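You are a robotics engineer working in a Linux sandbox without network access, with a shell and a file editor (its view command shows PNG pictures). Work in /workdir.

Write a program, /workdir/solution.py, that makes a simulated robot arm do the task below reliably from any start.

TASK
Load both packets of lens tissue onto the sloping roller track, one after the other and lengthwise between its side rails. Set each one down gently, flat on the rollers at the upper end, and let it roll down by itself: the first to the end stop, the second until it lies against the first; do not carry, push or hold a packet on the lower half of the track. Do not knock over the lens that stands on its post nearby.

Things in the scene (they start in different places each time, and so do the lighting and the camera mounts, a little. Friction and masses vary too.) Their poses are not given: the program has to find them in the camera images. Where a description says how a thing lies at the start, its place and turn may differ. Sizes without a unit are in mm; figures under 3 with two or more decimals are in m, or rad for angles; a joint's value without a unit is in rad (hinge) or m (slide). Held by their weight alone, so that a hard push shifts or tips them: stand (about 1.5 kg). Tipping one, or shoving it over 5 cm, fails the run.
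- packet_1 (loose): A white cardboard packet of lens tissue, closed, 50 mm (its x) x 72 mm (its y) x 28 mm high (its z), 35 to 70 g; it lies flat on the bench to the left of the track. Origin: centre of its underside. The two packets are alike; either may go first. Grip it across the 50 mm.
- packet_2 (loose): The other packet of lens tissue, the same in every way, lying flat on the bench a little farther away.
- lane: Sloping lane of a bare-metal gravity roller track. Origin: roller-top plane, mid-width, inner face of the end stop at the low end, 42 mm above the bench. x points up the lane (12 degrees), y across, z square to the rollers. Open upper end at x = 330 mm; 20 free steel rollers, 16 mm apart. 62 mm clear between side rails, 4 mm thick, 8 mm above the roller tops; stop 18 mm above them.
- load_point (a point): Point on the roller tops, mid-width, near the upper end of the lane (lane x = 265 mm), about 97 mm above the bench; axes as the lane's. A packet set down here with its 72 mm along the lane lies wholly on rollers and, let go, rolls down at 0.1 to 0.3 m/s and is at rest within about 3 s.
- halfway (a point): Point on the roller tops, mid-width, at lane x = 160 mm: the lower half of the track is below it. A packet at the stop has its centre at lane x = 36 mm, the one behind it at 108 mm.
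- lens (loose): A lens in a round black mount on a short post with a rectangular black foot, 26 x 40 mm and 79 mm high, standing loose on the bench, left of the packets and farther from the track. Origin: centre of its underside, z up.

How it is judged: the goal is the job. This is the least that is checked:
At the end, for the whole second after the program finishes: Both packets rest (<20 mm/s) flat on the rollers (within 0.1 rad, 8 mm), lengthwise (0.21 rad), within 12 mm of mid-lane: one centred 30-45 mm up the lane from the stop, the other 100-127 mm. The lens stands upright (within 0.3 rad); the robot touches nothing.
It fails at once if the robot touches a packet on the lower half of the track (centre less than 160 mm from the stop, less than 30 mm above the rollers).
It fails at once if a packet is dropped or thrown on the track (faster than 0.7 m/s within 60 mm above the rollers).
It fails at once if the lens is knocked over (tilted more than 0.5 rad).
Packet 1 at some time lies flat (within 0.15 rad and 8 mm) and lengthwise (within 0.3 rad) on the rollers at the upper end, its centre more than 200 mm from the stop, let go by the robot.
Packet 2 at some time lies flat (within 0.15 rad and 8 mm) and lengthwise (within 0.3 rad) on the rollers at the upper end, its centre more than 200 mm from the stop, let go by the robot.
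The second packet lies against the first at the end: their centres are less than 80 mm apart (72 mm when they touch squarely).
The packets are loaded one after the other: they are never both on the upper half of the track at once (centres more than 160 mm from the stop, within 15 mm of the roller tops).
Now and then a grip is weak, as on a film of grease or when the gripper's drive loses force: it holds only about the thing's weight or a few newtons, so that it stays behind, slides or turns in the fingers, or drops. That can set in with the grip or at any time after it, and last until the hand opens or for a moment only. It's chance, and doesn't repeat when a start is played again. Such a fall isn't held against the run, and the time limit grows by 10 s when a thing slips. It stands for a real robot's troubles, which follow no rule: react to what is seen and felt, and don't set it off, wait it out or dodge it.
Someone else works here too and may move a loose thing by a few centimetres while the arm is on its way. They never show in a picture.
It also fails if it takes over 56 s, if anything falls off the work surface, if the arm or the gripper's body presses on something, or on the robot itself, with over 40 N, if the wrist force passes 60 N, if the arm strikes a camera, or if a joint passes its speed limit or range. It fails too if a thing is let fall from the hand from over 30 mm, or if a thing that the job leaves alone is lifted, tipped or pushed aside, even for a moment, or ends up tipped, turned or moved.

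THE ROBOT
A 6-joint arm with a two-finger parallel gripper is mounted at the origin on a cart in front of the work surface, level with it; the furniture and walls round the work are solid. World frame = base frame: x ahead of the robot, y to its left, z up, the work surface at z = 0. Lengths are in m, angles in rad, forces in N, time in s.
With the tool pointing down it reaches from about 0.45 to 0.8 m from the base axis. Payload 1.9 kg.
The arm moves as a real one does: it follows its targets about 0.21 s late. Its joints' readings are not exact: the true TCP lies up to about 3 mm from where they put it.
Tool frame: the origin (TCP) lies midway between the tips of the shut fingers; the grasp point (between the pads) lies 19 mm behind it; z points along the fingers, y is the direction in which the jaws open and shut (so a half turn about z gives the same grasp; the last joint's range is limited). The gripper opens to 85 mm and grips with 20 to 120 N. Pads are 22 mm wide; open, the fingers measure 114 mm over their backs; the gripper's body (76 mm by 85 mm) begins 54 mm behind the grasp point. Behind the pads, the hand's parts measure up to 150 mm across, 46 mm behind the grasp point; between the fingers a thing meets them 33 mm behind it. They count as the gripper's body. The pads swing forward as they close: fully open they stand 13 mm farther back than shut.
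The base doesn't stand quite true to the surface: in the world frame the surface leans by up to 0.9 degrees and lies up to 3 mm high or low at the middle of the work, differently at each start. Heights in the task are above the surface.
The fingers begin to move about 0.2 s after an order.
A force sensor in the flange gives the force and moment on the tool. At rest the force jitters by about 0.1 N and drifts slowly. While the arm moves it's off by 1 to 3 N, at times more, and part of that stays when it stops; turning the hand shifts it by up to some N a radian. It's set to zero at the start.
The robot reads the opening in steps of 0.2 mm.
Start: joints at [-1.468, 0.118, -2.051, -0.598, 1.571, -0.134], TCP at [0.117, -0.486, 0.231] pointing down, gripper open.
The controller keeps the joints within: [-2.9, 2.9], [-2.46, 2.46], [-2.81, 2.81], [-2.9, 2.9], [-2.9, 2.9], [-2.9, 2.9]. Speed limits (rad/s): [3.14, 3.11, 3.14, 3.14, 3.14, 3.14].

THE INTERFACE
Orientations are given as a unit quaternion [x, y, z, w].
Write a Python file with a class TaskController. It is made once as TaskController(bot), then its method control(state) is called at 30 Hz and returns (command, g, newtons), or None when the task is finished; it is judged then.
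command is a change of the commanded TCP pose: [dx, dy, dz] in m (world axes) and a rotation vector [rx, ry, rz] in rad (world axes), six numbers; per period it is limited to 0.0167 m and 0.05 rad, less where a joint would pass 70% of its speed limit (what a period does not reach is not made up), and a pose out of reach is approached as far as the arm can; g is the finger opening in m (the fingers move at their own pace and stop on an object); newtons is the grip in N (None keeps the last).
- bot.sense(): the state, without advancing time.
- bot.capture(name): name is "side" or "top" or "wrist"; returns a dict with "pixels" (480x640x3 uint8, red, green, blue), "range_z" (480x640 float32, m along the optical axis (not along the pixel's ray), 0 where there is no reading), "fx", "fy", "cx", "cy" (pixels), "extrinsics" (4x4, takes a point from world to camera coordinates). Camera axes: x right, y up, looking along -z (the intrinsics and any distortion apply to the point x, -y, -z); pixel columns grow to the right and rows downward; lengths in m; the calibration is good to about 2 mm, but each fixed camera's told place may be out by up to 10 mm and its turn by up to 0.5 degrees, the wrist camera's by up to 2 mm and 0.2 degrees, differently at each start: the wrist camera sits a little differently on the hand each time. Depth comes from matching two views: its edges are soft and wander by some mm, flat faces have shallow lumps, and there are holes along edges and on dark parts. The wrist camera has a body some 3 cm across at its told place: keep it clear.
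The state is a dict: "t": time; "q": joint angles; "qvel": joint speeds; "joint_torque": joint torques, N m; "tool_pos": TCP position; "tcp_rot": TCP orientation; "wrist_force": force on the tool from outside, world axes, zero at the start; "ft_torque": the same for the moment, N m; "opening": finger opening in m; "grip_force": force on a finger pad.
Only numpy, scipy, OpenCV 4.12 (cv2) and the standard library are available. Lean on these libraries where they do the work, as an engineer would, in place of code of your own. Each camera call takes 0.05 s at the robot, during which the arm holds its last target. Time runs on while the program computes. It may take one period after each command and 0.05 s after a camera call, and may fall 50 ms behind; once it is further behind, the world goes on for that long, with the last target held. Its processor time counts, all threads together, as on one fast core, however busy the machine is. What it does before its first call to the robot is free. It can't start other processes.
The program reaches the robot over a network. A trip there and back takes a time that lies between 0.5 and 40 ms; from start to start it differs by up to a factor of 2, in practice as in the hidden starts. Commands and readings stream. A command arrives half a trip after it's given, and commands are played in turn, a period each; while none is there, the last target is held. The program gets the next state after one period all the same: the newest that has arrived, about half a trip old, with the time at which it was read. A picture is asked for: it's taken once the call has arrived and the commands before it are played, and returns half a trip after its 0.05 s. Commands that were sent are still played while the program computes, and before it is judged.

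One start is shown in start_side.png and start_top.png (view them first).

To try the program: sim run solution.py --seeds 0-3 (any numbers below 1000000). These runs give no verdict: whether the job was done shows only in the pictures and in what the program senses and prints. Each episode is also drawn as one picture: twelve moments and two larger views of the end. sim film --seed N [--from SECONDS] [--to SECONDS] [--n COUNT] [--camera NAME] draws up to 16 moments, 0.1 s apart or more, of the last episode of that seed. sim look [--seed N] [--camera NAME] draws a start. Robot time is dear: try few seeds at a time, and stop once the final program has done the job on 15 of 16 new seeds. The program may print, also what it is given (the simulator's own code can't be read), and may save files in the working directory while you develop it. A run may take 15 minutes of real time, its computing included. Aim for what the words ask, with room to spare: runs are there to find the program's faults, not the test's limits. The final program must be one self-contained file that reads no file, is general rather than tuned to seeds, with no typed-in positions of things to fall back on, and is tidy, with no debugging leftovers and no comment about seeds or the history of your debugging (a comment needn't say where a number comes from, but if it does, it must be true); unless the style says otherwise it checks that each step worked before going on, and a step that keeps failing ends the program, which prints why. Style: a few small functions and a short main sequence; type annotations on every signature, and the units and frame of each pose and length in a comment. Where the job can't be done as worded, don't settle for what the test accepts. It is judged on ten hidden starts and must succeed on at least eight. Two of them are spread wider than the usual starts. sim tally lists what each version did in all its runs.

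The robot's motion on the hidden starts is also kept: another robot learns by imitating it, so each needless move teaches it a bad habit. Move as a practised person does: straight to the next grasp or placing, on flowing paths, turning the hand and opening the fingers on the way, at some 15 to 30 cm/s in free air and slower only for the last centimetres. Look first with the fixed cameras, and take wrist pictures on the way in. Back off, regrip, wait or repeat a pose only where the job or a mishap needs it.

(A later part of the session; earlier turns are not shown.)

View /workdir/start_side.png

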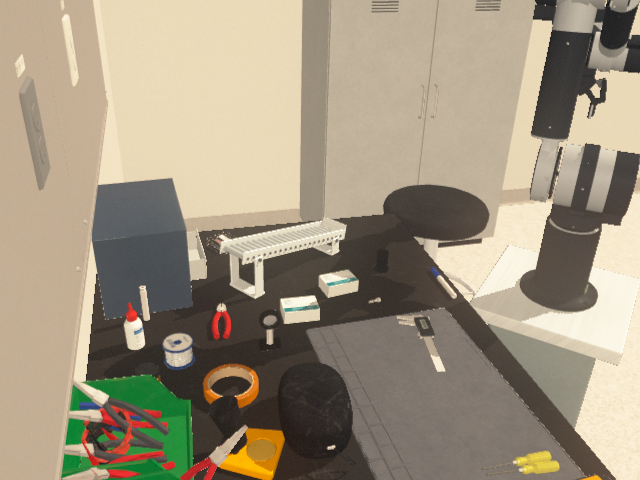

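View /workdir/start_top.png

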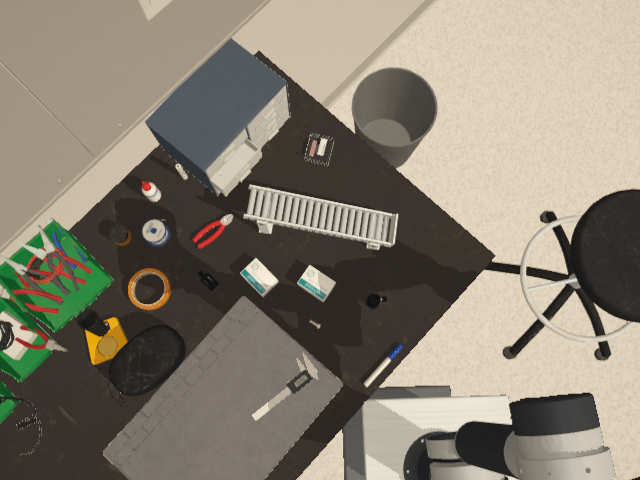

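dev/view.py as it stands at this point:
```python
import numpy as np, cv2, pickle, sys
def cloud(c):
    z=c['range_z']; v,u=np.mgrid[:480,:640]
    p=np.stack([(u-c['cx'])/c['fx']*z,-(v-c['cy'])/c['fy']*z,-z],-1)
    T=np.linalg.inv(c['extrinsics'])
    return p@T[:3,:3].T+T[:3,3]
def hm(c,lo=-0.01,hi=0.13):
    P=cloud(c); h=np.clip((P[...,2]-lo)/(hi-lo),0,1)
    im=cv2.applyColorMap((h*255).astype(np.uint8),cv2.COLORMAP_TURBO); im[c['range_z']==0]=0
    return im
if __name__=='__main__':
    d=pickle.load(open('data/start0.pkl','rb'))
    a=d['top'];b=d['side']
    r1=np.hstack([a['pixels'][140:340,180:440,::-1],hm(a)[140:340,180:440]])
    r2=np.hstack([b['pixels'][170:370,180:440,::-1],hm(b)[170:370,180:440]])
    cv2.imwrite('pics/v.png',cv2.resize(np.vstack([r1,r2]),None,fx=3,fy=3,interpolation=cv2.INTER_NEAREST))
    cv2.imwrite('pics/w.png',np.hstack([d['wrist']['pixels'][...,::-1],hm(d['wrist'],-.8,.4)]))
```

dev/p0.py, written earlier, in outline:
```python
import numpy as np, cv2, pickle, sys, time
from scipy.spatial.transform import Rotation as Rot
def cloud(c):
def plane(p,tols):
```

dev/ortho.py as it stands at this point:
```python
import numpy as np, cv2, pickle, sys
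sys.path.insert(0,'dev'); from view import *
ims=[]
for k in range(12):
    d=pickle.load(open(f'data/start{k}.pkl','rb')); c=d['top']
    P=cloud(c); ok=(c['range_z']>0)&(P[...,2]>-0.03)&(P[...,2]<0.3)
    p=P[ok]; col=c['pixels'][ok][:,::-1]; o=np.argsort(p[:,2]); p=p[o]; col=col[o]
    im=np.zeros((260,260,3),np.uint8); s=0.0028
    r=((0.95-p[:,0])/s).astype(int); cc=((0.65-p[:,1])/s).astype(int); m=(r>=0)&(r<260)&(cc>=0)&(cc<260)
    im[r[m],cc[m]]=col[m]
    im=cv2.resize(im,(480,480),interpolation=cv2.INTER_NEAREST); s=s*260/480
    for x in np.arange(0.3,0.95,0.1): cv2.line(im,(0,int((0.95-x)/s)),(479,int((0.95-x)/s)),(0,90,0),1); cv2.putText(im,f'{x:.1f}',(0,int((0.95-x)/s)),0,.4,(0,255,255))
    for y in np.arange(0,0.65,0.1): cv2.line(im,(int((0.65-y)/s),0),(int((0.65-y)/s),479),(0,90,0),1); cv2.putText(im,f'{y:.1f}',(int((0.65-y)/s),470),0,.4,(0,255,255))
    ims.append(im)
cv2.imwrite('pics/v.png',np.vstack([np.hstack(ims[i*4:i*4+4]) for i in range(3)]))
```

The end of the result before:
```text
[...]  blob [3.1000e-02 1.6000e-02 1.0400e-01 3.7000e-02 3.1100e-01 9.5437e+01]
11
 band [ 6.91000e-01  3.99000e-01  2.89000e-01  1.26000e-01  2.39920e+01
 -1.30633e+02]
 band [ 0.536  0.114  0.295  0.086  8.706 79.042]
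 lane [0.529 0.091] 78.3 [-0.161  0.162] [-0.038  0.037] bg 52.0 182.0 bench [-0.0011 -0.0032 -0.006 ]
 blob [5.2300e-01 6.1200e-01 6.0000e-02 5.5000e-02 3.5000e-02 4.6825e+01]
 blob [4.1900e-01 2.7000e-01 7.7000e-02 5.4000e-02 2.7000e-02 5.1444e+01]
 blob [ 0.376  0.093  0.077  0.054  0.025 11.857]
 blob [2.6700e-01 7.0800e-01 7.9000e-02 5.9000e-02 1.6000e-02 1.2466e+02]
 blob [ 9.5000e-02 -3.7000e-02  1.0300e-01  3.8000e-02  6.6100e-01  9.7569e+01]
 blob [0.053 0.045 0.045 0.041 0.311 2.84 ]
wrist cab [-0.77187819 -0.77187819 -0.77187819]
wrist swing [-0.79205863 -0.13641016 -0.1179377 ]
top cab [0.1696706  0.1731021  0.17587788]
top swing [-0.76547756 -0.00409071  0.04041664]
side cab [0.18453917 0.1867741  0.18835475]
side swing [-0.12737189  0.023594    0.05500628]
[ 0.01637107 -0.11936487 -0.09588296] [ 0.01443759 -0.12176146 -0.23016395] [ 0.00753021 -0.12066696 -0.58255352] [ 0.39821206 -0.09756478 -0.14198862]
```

```bash
cd /workdir; (sed -n '1,/^if __name__/p' dev/p0.py | head -n -1; cat <<'E'
from scipy.interpolate import BSpline
FLIP=Rot.from_euler('x',np.pi)
def rot(p): return Rot.from_euler('ZYX',p[3:])
class TaskController:
    def __init__(s,bot):
        s.bot=bot; s.g=0.085; s.N=30; s.log=[]; s.caps=[]; s.gen=s.main(); s.pose=None
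    def control(s,st):
        s.st=st
        if s.pose is None: s.pose=np.r_[st['tool_pos'],(Rot.from_quat(st['tcp_rot'])*FLIP).as_euler('ZYX')]
        p=next(s.gen,None)
        if p is None:
            pickle.dump((s.log,s.caps),open('/workdir/data/probe1.pkl','wb')); return None
        c=np.r_[p[:3]-s.pose[:3],(rot(p)*rot(s.pose).inv()).as_rotvec()]; s.pose=p
        s.log.append((st,p,s.g))
        return c,s.g,s.N
    def cap(s,n,tag):
        c=s.bot.capture(n); s.caps.append((tag,n,c,s.bot.sense())); return c
    def go(s,via,goal,v=.25,caps=()):
        pts=np.array([s.pose[:3],*via,goal[:3]]); k=min(3,len(pts)-1)
        sp=BSpline(np.r_[[0]*k,np.linspace(0,1,len(pts)-k+1),[1]*k],pts,k)(np.linspace(0,1,200))
        d=np.r_[0,np.cumsum(np.linalg.norm(np.diff(sp,axis=0),axis=1))]
        n=int((d[-1]/v*1.5+.3)*30); a0=s.pose[3:]
        for i in range(1,n+1):
            f=i/n; f=f*f*(3-2*f)
            yield np.r_[[np.interp(f*d[-1],d,sp[:,j]) for j in range(3)],a0+(goal[3:]-a0)*f]
            if int(n*.6)==i and caps: s.cap('wrist',caps)
    def wait(s,t):
        for i in range(int(t*30)): yield s.pose
    def main(s):
        b,cen,u,pk=survey(s.cap('top','start')); pk.sort(key=lambda p:p[1]); x,y,yaw=pk[0]
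        yaw=(yaw+.5)%np.pi-.5
        yield from s.go([[.4,-.4,.23],[.47,0,.23]],np.array([x,y,.16,yaw,0,0]),.3)
        yield from s.wait(.5); s.cap('wrist','hi')
        s.g=.072
        yield from s.go([],np.array([x,y,.06,yaw,0,0]),.15,'moving')
        yield from s.wait(.5); c=s.cap('wrist','lo')
        P=cloud(c); k=(c['range_z']>0)&(c['pixels'][...,1]>100)&(np.hypot(P[...,0]-x,P[...,1]-y)<.07)&(abs(P[...,2]-.028)<.012)
        top=np.median(P[k][:,2]); k&=abs(P[...,2]-top)<.003
        (x,y),(w,h),a=cv2.minAreaRect(P[k][:,:2].astype(np.float32)); yaw=(np.radians(a+(90 if w<h else 0))+.5)%np.pi-.5
        print(pk[0],x,y,yaw,w,h,top)
        yield from s.go([[x,y,.05]],np.array([x,y,top-.018,yaw,0,0]),.1)
        yield from s.wait(.3); s.g=.03
        yield from s.wait(1.0); s.cap('wrist','gripped')
        yield from s.go([],np.array([x,y,.13,yaw,0,0]),.2)
        yield from s.wait(.3); s.cap('wrist','lifted')
        L=cen+u*.097; ly=np.arctan2(u[1],u[0])
        yield from s.go([],np.array([*L,.16,ly,-.2094,0]),.2,'carry')
        yield from s.wait(.5); s.cap('wrist','over'); s.cap('top','over'); s.cap('side','over')
        yield from s.go([],np.array([*L,.13,ly,-.2094,0]),.1)
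        yield from s.wait(.5); s.cap('wrist','over2')
E
) > dev/probe1.py; sim run dev/probe1.py --seeds 11
```

```text
seed 11: stopped at 7.69 s: the force at the wrist passed 60 N (7.69 s, 0.07 s of it while the program computed)
  peaks (forces smoothed over 0.04 s; joint_speed as a share of its limit): {'wrist_N': 60.0, 'joint_speed': 0.23}
  printed:
    (0.37679779529571533, 0.09395503997802734, np.float64(0.2240316189973794)) 0.372509628534317 0.10473351180553436 0.2370092029893356 0.09283643960952759 0.07637186348438263 0.026055797006245635
seed 11 drawn, picture: /workdir/pics/film_14_11.png
1 run
```

View /workdir/pics/film_14_11.png

```bash
cd /workdir; sim film --seed 11 --from 4 --to 7.7 --n 8 --camera wrist
```

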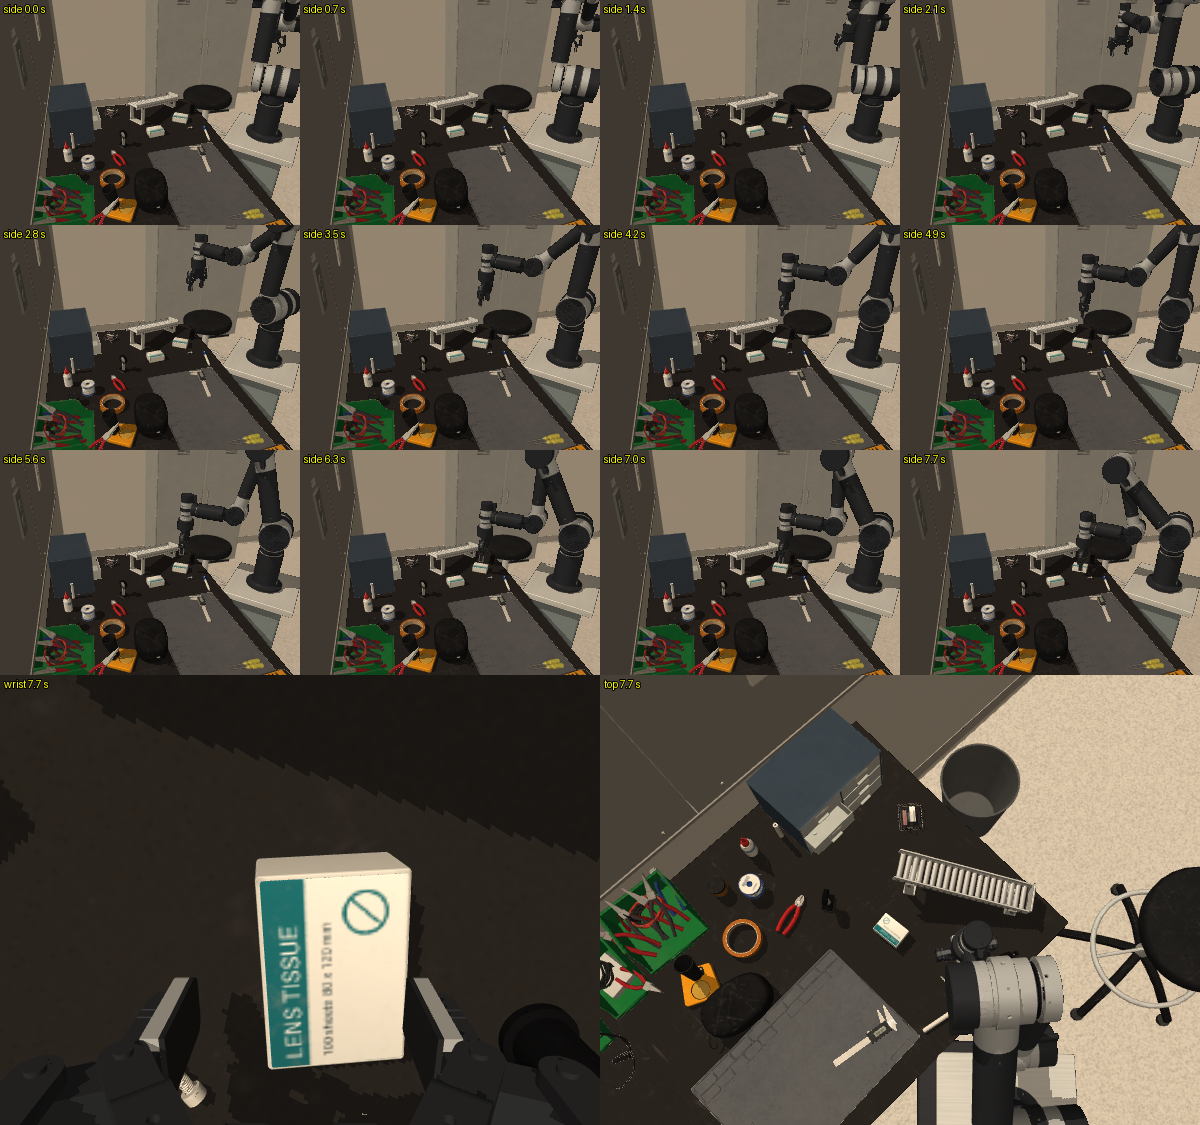

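```text
picture: /workdir/pics/part_0_11.png
```

```bash
cd /workdir; python3 - <<'E'
s=open('dev/probe1.py').read()
s=s.replace("k&=abs(P[...,2]-top)<.003\n","k&=abs(P[...,2]-top)<.003\n        n,l,st,_=cv2.connectedComponentsWithStats(k.astype(np.uint8)); k=l==1+st[1:,4].argmax()\n")
s=s.replace("        print(pk[0],x,y,yaw,w,h,top)\n","        print(pk[0],x,y,yaw,w,h,top)\n        if max(w,h)>.078: return\n")
open('dev/probe1.py','w').write(s)
E
sim run dev/probe1.py --seeds 11
cat > dev/show.py <<'E'
import sys,pickle; sys.path.insert(0,'dev'); from view import *
log,caps=pickle.load(open('data/probe1.pkl','rb'))
ims=[np.hstack([c['pixels'][...,::-1],hm(c,-.01,.17)]) for t,n,c,st in caps[1:]]
for i,(t,n,c,st) in enumerate(caps[1:]): cv2.putText(ims[i],t,(5,20),0,.8,(0,255,255),2)
while len(ims)%2: ims.append(ims[0]*0)
cv2.imwrite('pics/v.png',cv2.resize(np.vstack([np.hstack(ims[i:i+2]) for i in range(0,len(ims),2)]),None,fx=.75,fy=.75,interpolation=cv2.INTER_AREA))
E
python3 dev/show.py
```

View /workdir/pics/v.png

```text
seed 11: ran (15.57 s, 0.05 s of it while the program computed)
  peaks (forces smoothed over 0.04 s; joint_speed as a share of its limit): {'wrist_N': 6.75, 'joint_speed': 0.29}
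  printed:
    (0.37679779529571533, 0.09395503997802734, np.float64(0.2240316189973794)) 0.38546863198280334 0.09383691847324371 0.2399715036488579 0.07289601117372513 0.04975338652729988 0.026045051923870383
seed 11 drawn, picture: /workdir/pics/film_15_11.png
1 run
```

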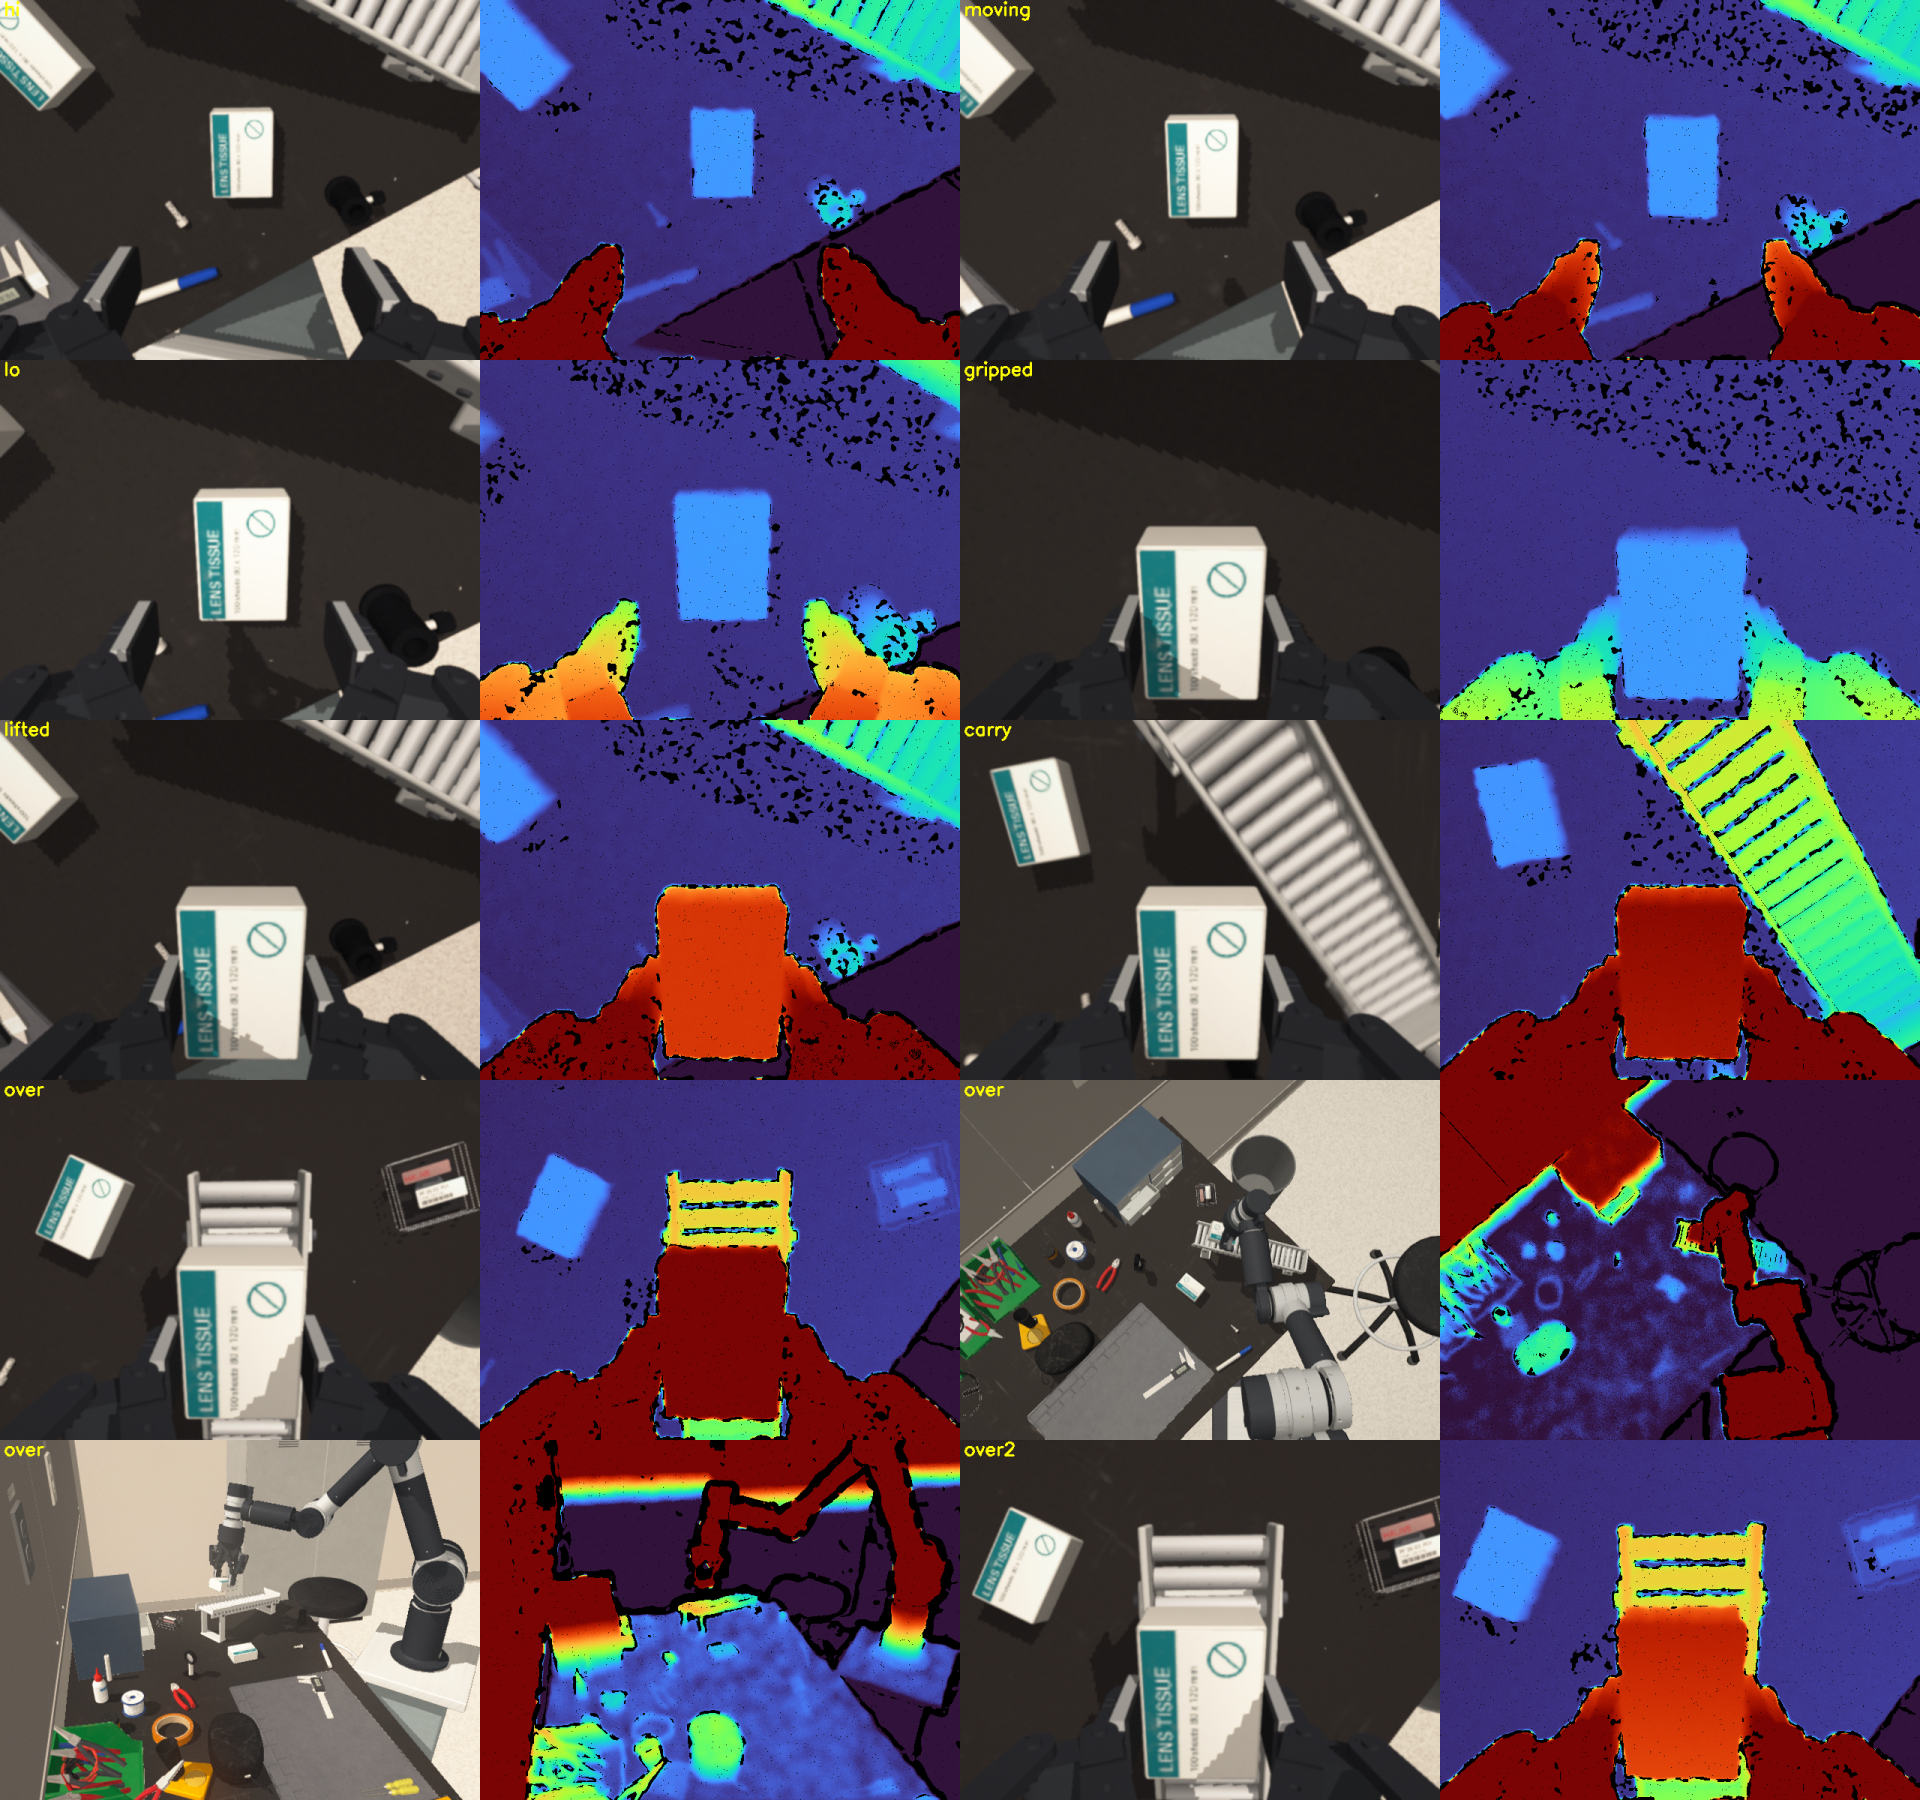

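```bash
cd /workdir; cat > dev/an.py <<'E'
import sys,pickle; sys.path.insert(0,'dev'); from p0 import *
np.set_printoptions(precision=4,suppress=True,linewidth=200)
log,caps=pickle.load(open('data/probe1.pkl','rb'))
FLIP=Rot.from_euler('x',np.pi)
for i,(st,p,g) in enumerate(log):
    if i%6==0 or 7.6<st['t']<9.3 and i%2==0: print(f"{st['t']:.2f}",p[:3],((st['tool_pos']-p[:3])*1e3).round(1),np.degrees((Rot.from_quat(st['tcp_rot'])*FLIP).as_euler('ZYX')-p[3:]).round(2),st['wrist_force'].round(1),g,round(st['opening'],4),round(st['grip_force'],1),st['q'].round(2) if i%30==0 else '')
for t,n,c,st in caps:
    if n!='wrist': continue
    P=cloud(c); ok=c['range_z']>0
    m=ok&(abs(P[...,2])<.012); b=plane(P[m][::10],(.004,.002,.002))
    T=np.linalg.inv(c['extrinsics']); R=(Rot.from_quat(st['tcp_rot'])*FLIP)
    print(t,st['t'],'bench',b,b@[.45,.15,1],'cam',R.inv().apply(T[:3,3]-st['tool_pos']))
    k=ok&(c['pixels'][...,1]>90)&(np.hypot(P[...,0]-.385,P[...,1]-.094)<.07)&(abs(P[...,2]-.026)<.003)
    if k.sum()>1000:
        n,l,s,_=cv2.connectedComponentsWithStats(k.astype(np.uint8)); k=l==1+s[1:,4].argmax()
        print('   ',cv2.minAreaRect(P[k][:,:2].astype(np.float32)),np.median(P[k][:,2]),P[k][:,2].std(),plane(P[k],(.002,.002)))
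    H=R.inv().apply(P.reshape(-1,3)-st['tool_pos']).reshape(P.shape)
    k=ok&(abs(H[...,0])<.028)&(abs(H[...,1])<.018)&(abs(H[...,2]-.018)<.02)
    if k.sum()>1000: print('   held',plane(H[k],(.002,.002)))
E
python3 dev/an.py
```

```text
0.00 [ 0.1175 -0.4857  0.2308] [-0.2 -0.   0. ] [-0.02  0.    0.  ] [0. 0. 0.] 0.085 0.0855 0.0 [-1.47  0.12 -2.05 -0.6   1.57 -0.13]
0.31 [ 0.1244 -0.4835  0.2308] [-7.1 -2.2  0. ] [-0.92  0.   -0.  ] [-0.3 -0.1 -0.2] 0.085 0.0855 0.0 
0.51 [ 0.1408 -0.4778  0.2307] [-18.5  -6.8   0.6] [-2.47 -0.06 -0.01] [-0.8 -0.9 -0.4] 0.085 0.085 0.0 
0.71 [ 0.1649 -0.4676  0.2306] [-27.3 -12.8   2. ] [-3.71 -0.21 -0.03] [-0.7 -0.9 -0. ] 0.085 0.085 0.0 
0.91 [ 0.1949 -0.4518  0.2305] [-34.7 -18.3   0.9] [-4.85 -0.04 -0.01] [-0.5 -0.5 -0.1] 0.085 0.085 0.0 
1.11 [ 0.2286 -0.4294  0.2303] [-39.7 -26.1   0.9] [-5.87 -0.05 -0.01] [-1.4 -0.3 -0.3] 0.085 0.085 0.0 [-1.31  0.1  -2.07 -0.6   1.57 -0.15]
1.31 [ 0.2636 -0.3999  0.2298] [-42.  -34.8   1.2] [-6.74 -0.06 -0.01] [-0.  -0.3  0.1] 0.085 0.085 0.0 
1.51 [ 0.2977 -0.3634  0.229 ] [-41.5 -43.5   1.6] [-7.43 -0.06 -0.01] [ 0.9 -0.3 -0.2] 0.085 0.085 0.0 
1.71 [ 0.3292 -0.3209  0.2277] [-38.6 -51.4   2.2] [-7.94 -0.06 -0.01] [ 0.2 -0.7  0.1] 0.085 0.085 0.0 
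1.91 [ 0.3567 -0.2734  0.2258] [-34.  -57.7   3. ] [-8.27 -0.07 -0.01] [ 1.6 -0.7 -0.2] 0.085 0.085 0.0 
2.11 [ 0.3794 -0.2228  0.223 ] [-28.2 -62.1   4.1] [-8.43 -0.07 -0.01] [ 1.2 -0.1  1.4] 0.085 0.085 0.0 [-0.83 -0.   -2.2  -0.63  1.57 -0.18]
2.31 [ 0.3967 -0.1707  0.2191] [-21.7 -64.4   5.3] [-8.39 -0.08 -0.01] [ 1.1 -1.1  0.3] 0.085 0.085 0.0 
2.51 [ 0.4084 -0.1189  0.2142] [-14.8 -64.5   6.7] [-8.06 -0.08 -0.01] [1.3 0.  0.7] 0.085 0.085 0.0 
2.71 [ 0.4146 -0.0691  0.2079] [ -8.  -62.4   8.3] [-7.6  -0.09 -0.02] [ 1.5 -0.4 -0.1] 0.085 0.085 0.0 
2.91 [ 0.4153 -0.0232  0.2003] [ -1.3 -58.   10. ] [-7.03 -0.1  -0.02] [1.6 0.4 0.4] 0.085 0.085 0.0 
3.11 [0.411  0.017  0.1914] [  5.2 -51.4  13.5] [-6.28 -0.37 -0.06] [2.1 0.3 0.9] 0.085 0.085 0.0 [-0.24 -0.06 -2.35 -0.73  1.57 -0.16]
3.31 [0.4026 0.0497 0.1817] [ 10.3 -42.5  14.9] [-5.35 -0.42 -0.06] [ 2.2  0.9 -0.3] 0.085 0.085 0.0 
3.51 [0.3921 0.0733 0.1722] [ 13.4 -31.6  14.9] [-4.23 -0.41 -0.06] [ 1.3 -0.2  1.4] 0.085 0.085 0.0 
3.71 [0.3825 0.0875 0.1644] [ 12.9 -20.1  13. ] [-2.96 -0.39 -0.06] [1.6 1.5 0.5] 0.085 0.085 0.0 
3.91 [0.3772 0.0936 0.1603] [  8.  -10.    7.3] [-1.72 -0.16 -0.02] [ 2.1  1.5 -0.2] 0.085 0.085 0.0 
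4.11 [0.3768 0.094  0.16  ] [ 2.  -2.6  2.1] [-0.5  -0.07 -0.01] [1.8 0.8 0.7] 0.085 0.085 0.0 [ 0.06 -0.   -2.52 -0.95  1.57 -0.15]
4.31 [0.3768 0.094  0.16  ] [ 0.5 -0.7  0.9] [-0.12 -0.09 -0.01] [2.1 0.7 0.5] 0.085 0.085 0.0 
4.51 [0.3768 0.094  0.1598] [ 0.2 -0.4  0.9] [-0.04 -0.09 -0.01] [2.  1.2 0.5] 0.072 0.085 0.0 
4.77 [0.3768 0.094  0.1515] [ 0.2 -0.3  8.8] [-0.01 -0.12 -0.02] [2.2 1.1 0.5] 0.072 0.085 0.0 
4.97 [0.3768 0.094  0.1341] [ 0.4 -0.2 19.7] [-0.   -0.17 -0.03] [2.3 0.8 0.8] 0.072 0.072 0.0 
5.17 [0.3768 0.094  0.1119] [ 0.5 -0.2 26.4] [-0.   -0.14 -0.02] [2.4 0.9 1.2] 0.072 0.072 0.0 [ 0.07  0.1  -2.56 -1.09  1.57 -0.15]
5.43 [0.3768 0.094  0.0894] [ 0.3 -0.2 20.5] [-0.   -0.05 -0.01] [1.9 1.  0.8] 0.072 0.072 0.0 
5.63 [0.3768 0.094  0.0709] [ 0.3 -0.2 22.4] [-0.   -0.07 -0.01] [1.8 1.4 0.9] 0.072 0.072 0.0 
5.83 [0.3768 0.094  0.0608] [-0.1 -0.3 14.6] [-0.    0.02  0.  ] [2.1 0.7 0.3] 0.072 0.072 0.0 
6.03 [0.3768 0.094  0.06  ] [-0.7 -0.3  3.3] [-0.    0.13  0.02] [1.8 1.  0.1] 0.072 0.072 0.0 
6.23 [0.3768 0.094  0.06  ] [-0.  -0.3  1.1] [ 0.   -0.05 -0.01] [1.8 1.1 0.8] 0.072 0.072 0.0 [ 0.07  0.51 -2.65 -1.6   1.57 -0.15]
6.43 [0.3769 0.094  0.0599] [ 0.1 -0.2  1.1] [-0.   -0.12 -0.02] [1.7 1.5 0.6] 0.072 0.072 0.0 
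6.70 [0.3799 0.0939 0.0547] [-3.1 -0.2  5.6] [-0.1  -0.07 -0.01] [1.5 1.5 0.6] 0.072 0.072 0.0 
6.90 [0.3831 0.0939 0.043 ] [-5.7 -0.1 12.5] [-0.18  0.1   0.02] [2.  1.  0.8] 0.072 0.072 0.0 
7.10 [0.3848 0.0938 0.0287] [-3.1  0.2 16.9] [-0.21 -0.01 -0.  ] [1.4 0.8 0.9] 0.072 0.072 0.0 
7.30 [0.3854 0.0938 0.0159] [-1.9  0.3 16. ] [-0.18  0.05  0.01] [1.7 0.8 0.8] 0.072 0.072 0.0 [ 0.07  0.68 -2.63 -1.74  1.57 -0.16]
7.50 [0.3855 0.0938 0.0086] [-1.4  0.4 10.2] [-0.07  0.11  0.02] [2.1 1.3 0.5] 0.072 0.072 0.0 
7.63 [0.3855 0.0938 0.008 ] [-1.1  0.4  4.5] [0.02 0.1  0.02] [1.5 1.2 1. ] 0.072 0.072 0.0 
7.70 [0.3855 0.0938 0.008 ] [-0.9  0.4  2.6] [0.06 0.07 0.01] [2.  1.2 0.7] 0.072 0.072 0.0 
7.77 [0.3855 0.0938 0.008 ] [-0.7  0.4  1.5] [0.08 0.04 0.01] [2.1 0.9 0.6] 0.072 0.072 0.0 
7.83 [0.3855 0.0938 0.008 ] [-0.5  0.4  1.1] [ 0.09 -0.02 -0.  ] [2.3 1.1 0.5] 0.072 0.072 0.0 
7.90 [0.3855 0.0938 0.008 ] [-0.2  0.5  1. ] [ 0.1  -0.06 -0.01] [1.8 1.1 0.2] 0.03 0.072 0.0 
7.97 [0.3855 0.0938 0.008 ] [-0.1  0.5  1. ] [ 0.1  -0.09 -0.02] [1.8 1.2 0.4] 0.03 0.072 0.0 
8.03 [0.3855 0.0938 0.008 ] [-0.   0.5  0.9] [ 0.11 -0.1  -0.02] [1.6 1.2 0.2] 0.03 0.072 0.0 
8.10 [0.3855 0.0938 0.008 ] [-0.1  0.5  0.8] [ 0.11 -0.1  -0.02] [2.1 1.2 0.7] 0.03 0.072 0.0 
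8.17 [0.3855 0.0938 0.008 ] [-0.1  0.4  0.8] [ 0.1  -0.1  -0.02] [2.3 1.2 0.4] 0.03 0.065 0.0 
8.23 [0.3855 0.0938 0.008 ] [-0.   0.2  0.7] [ 0.07 -0.09 -0.01] [1.8 1.  0.4] 0.03 0.0554 0.0 
8.30 [0.3855 0.0938 0.008 ] [0.3 0.1 0.9] [ 0.05 -0.15 -0.03] [1.3 0.8 0.7] 0.03 0.0492 31.2 [ 0.07  0.81 -2.62 -1.86  1.57 -0.17]
8.37 [0.3855 0.0938 0.008 ] [0.4 0.  0.9] [ 0.04 -0.16 -0.03] [2.2 1.  1. ] 0.03 0.0492 31.2 
8.43 [0.3855 0.0938 0.008 ] [ 0.4 -0.1  0.9] [ 0.02 -0.16 -0.03] [1.8 1.  2.1] 0.03 0.0492 31.3 
8.50 [0.3855 0.0938 0.008 ] [ 0.4 -0.1  0.9] [ 0.01 -0.16 -0.03] [1.9 1.5 2. ] 0.03 0.0492 31.4 
8.57 [0.3855 0.0938 0.008 ] [ 0.4 -0.2  0.9] [ 0.01 -0.16 -0.03] [1.9 1.4 2. ] 0.03 0.0492 31.4 
8.63 [0.3855 0.0938 0.008 ] [ 0.4 -0.2  0.9] [ 0.01 -0.16 -0.03] [1.9 1.3 1.6] 0.03 0.0492 31.4 
8.70 [0.3855 0.0938 0.008 ] [ 0.4 -0.2  0.9] [ 0.   -0.16 -0.03] [1.9 1.3 2. ] 0.03 0.0492 31.4 
8.77 [0.3855 0.0938 0.008 ] [ 0.4 -0.2  0.9] [ 0.   -0.16 -0.03] [1.8 1.5 1.8] 0.03 0.0492 31.4 
8.83 [0.3855 0.0938 0.008 ] [ 0.4 -0.2  0.9] [ 0.   -0.16 -0.03] [2.1 1.4 2.1] 0.03 0.0492 31.4 
8.90 [0.3855 0.0938 0.0083] [ 0.4 -0.2  0.6] [-0.   -0.16 -0.03] [1.8 1.5 1.6] 0.03 0.0492 31.4 
9.03 [0.3855 0.0938 0.0104] [ 0.4 -0.2 -1.5] [ 0.   -0.16 -0.03] [1.2 1.5 6.8] 0.03 0.0492 31.8 
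9.09 [0.3855 0.0938 0.0144] [ 0.4 -0.2 -5.5] [-0.   -0.16 -0.03] [1.3 1.5 6.8] 0.03 0.0492 31.8 
9.16 [0.3855 0.0938 0.0201] [  0.3  -0.2 -11.1] [-0.   -0.14 -0.02] [3.  0.8 4.1] 0.03 0.0492 31.7 
9.22 [0.3855 0.0938 0.0271] [ -0.3  -0.3 -17.9] [-0.    0.08  0.01] [ 1.9  0.7 -0.7] 0.03 0.0492 31.1 
9.29 [0.3855 0.0938 0.0352] [ -0.1  -0.3 -23.3] [-0.    0.14  0.03] [ 2.1  1.4 -1.4] 0.03 0.0492 31.1 
9.36 [0.3855 0.0938 0.0443] [  1.   -0.2 -27.1] [-0.  0.  0.] [ 2.   1.5 -1.1] 0.03 0.0492 31.1 [ 0.07  0.76 -2.62 -1.8   1.57 -0.17]
9.56 [0.3855 0.0938 0.0741] [  1.7  -0.2 -35.4] [-0.   -0.05 -0.01] [ 2.2  0.9 -1.2] 0.03 0.0492 31.1 
9.76 [0.3855 0.0938 0.1028] [ -0.5  -0.3 -36.8] [-0.    0.18  0.03] [ 1.6  1.6 -0.8] 0.03 0.0492 31.1 
9.96 [0.3855 0.0938 0.1236] [  0.1  -0.3 -28.7] [-0.    0.06  0.01] [1.9 1.5 0. ] 0.03 0.0492 31.1 
10.16 [0.3855 0.0938 0.13  ] [  0.2  -0.2 -12.3] [-0.   -0.05 -0.01] [2.1 1.1 0.5] 0.03 0.0492 31.1 
10.36 [0.3855 0.0938 0.13  ] [-0.  -0.3 -2.1] [-0.   -0.08 -0.01] [ 2.4  1.4 -0.1] 0.03 0.0492 31.1 [ 0.07  0.16 -2.56 -1.15  1.57 -0.17]
10.62 [0.3883 0.0955 0.1305] [-3.2 -1.9 -1. ] [-1.14  0.24  0.  ] [ 2.   1.  -0.8] 0.03 0.0492 31.1 
10.82 [0.4017 0.1031 0.133 ] [-13.4  -9.4  -1.3] [-5.58  0.88 -0.06] [ 1.4  1.1 -0.5] 0.03 0.0492 31.1 
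11.02 [0.4233 0.1155 0.137 ] [-24.1 -16.4  -3.6] [-9.86  1.82 -0.04] [ 1.   0.6 -0.7] 0.03 0.0492 31.1 
11.22 [0.4498 0.1308 0.1419] [-31.2 -20.7  -5. ] [-12.74   2.38   0.02] [1.3 0.9 0.3] 0.03 0.0492 31.1 
11.42 [0.4782 0.1471 0.1472] [-34.1 -22.6  -5.3] [-14.09   2.57   0.04] [ 0.2  1.2 -0.8] 0.03 0.0492 31.1 [ 0.11  0.26 -2.4  -1.15  1.61 -0.54]
11.68 [0.5053 0.1626 0.1522] [-25.2 -18.3  -2.8] [-11.15   1.83  -0.15] [ 1.7  1.9 -0.3] 0.03 0.0492 31.1 
11.88 [0.5279 0.1756 0.1564] [-26.8 -19.   -3.2] [-11.47   1.98  -0.14] [ 1.1  1.6 -0.3] 0.03 0.0492 31.1 
12.08 [0.5429 0.1842 0.1592] [-19.1 -14.9  -1.7] [-8.53  1.47 -0.19] [1.1 1.7 1.1] 0.03 0.0492 31.1 
12.28 [0.5473 0.1867 0.16  ] [-6.9 -8.1  0.6] [-3.72  0.59 -0.25] [0.8 1.9 0.3] 0.03 0.0492 31.1 
12.48 [0.5473 0.1867 0.16  ] [-0.3 -3.4  1.5] [-0.87  0.06 -0.19] [0.7 2.3 0.3] 0.03 0.0492 31.1 [ 0.13  0.44 -2.01 -0.95  1.77 -1.22]
12.68 [0.5473 0.1867 0.16  ] [-0.1 -1.1  0.8] [-0.17 -0.04 -0.06] [ 0.9  1.5 -0.6] 0.03 0.0492 31.1 
13.07 [0.5473 0.1867 0.1574] [-0.  -0.3  3.1] [ 0.   -0.07 -0.01] [ 1.   2.1 -0.3] 0.03 0.0492 31.1 
13.27 [0.5473 0.1867 0.147 ] [-0.  -0.2 11.1] [-0.03 -0.02  0.13] [0.6 1.8 0.1] 0.03 0.0492 31.1 
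13.47 [0.5473 0.1867 0.1355] [ 1.  -0.1 14.9] [ 0.02 -0.09 -0.09] [0.9 2.6 0.4] 0.03 0.0492 31.1 
13.67 [0.5473 0.1867 0.13  ] [ 0.1 -0.2  8.4] [-0.01 -0.05  0.04] [1.1 2.  0.2] 0.03 0.0492 31.1 [ 0.14  0.49 -2.02 -1.01  1.77 -1.23]
13.87 [0.5473 0.1867 0.13  ] [-0.1 -0.3  1.8] [-0.01 -0.05  0.05] [0.6 2.3 0.2] 0.03 0.0492 31.1 
14.07 [0.5473 0.1867 0.13  ] [ 0.1 -0.2  1. ] [ 0.01 -0.07 -0.03] [0.8 2.1 0.5] 0.03 0.0492 31.1 
hi 4.5667 bench [ 0.0053 -0.008  -0.0036] -0.0024372598534478877 cam [ 0.0801 -0.0006  0.1427]
    ((0.3860592842102051, 0.09355193376541138), (0.07190924882888794, 0.04776978865265846), 13.228256225585938) 0.025647093234457685 0.0008078576761356795 [ 0.0071 -0.0097  0.0238]
moving 5.4 bench [ 0.0063 -0.0082 -0.0039] -0.0022316845433802313 cam [ 0.08   -0.0005  0.1492]
    ((0.3854671120643616, 0.09429705142974854), (0.07258405536413193, 0.04942350834608078), 13.055440902709961) 0.025803643193632986 0.0007750525535311873 [ 0.0047 -0.0074  0.0247]
lo 6.5 bench [ 0.0064 -0.0084 -0.0036] -0.0019632189629196113 cam [ 0.0801 -0.0005  0.1427]
    ((0.38546863198280334, 0.09383691847324371), (0.07289601117372513, 0.04975338652729988), 13.749354362487793) 0.02609096328304604 0.0007439300209593594 [ 0.006  -0.0096  0.0247]
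gripped 8.9583 bench [ 0.0061 -0.0083 -0.0033] -0.0018137748724638845 cam [ 0.08   -0.0005  0.1426]
    ((0.3854244351387024, 0.09288716316223145), (0.07475128024816513, 0.05080107972025871), 13.483226776123047) 0.026299413506475314 0.0007064936629887433 [ 0.0062 -0.0091  0.0247]
   held [ 0.0016 -0.0089  0.0174]
lifted 10.5167 bench [ 0.006  -0.0082 -0.0038] -0.002293219775394508 cam [ 0.0801 -0.0005  0.1424]
   held [ 0.0034 -0.0101  0.0171]
carry 11.5833 bench [ 0.0076 -0.0086 -0.0043] -0.0021596459608942318 cam [ 0.0723 -0.0016  0.1414]
   held [-0.0291 -0.0103  0.0166]
over 12.85 bench [ 0.0091 -0.0074 -0.0054] -0.002402131216282496 cam [ 0.0799 -0.0005  0.1427]
   held [ 0.0016 -0.0075  0.0174]
over2 14.2667 bench [ 0.009  -0.0074 -0.0054] -0.002409079868072177 cam [ 0.0801 -0.0005  0.1427]
   held [ 0.0028 -0.0096  0.0174]
```

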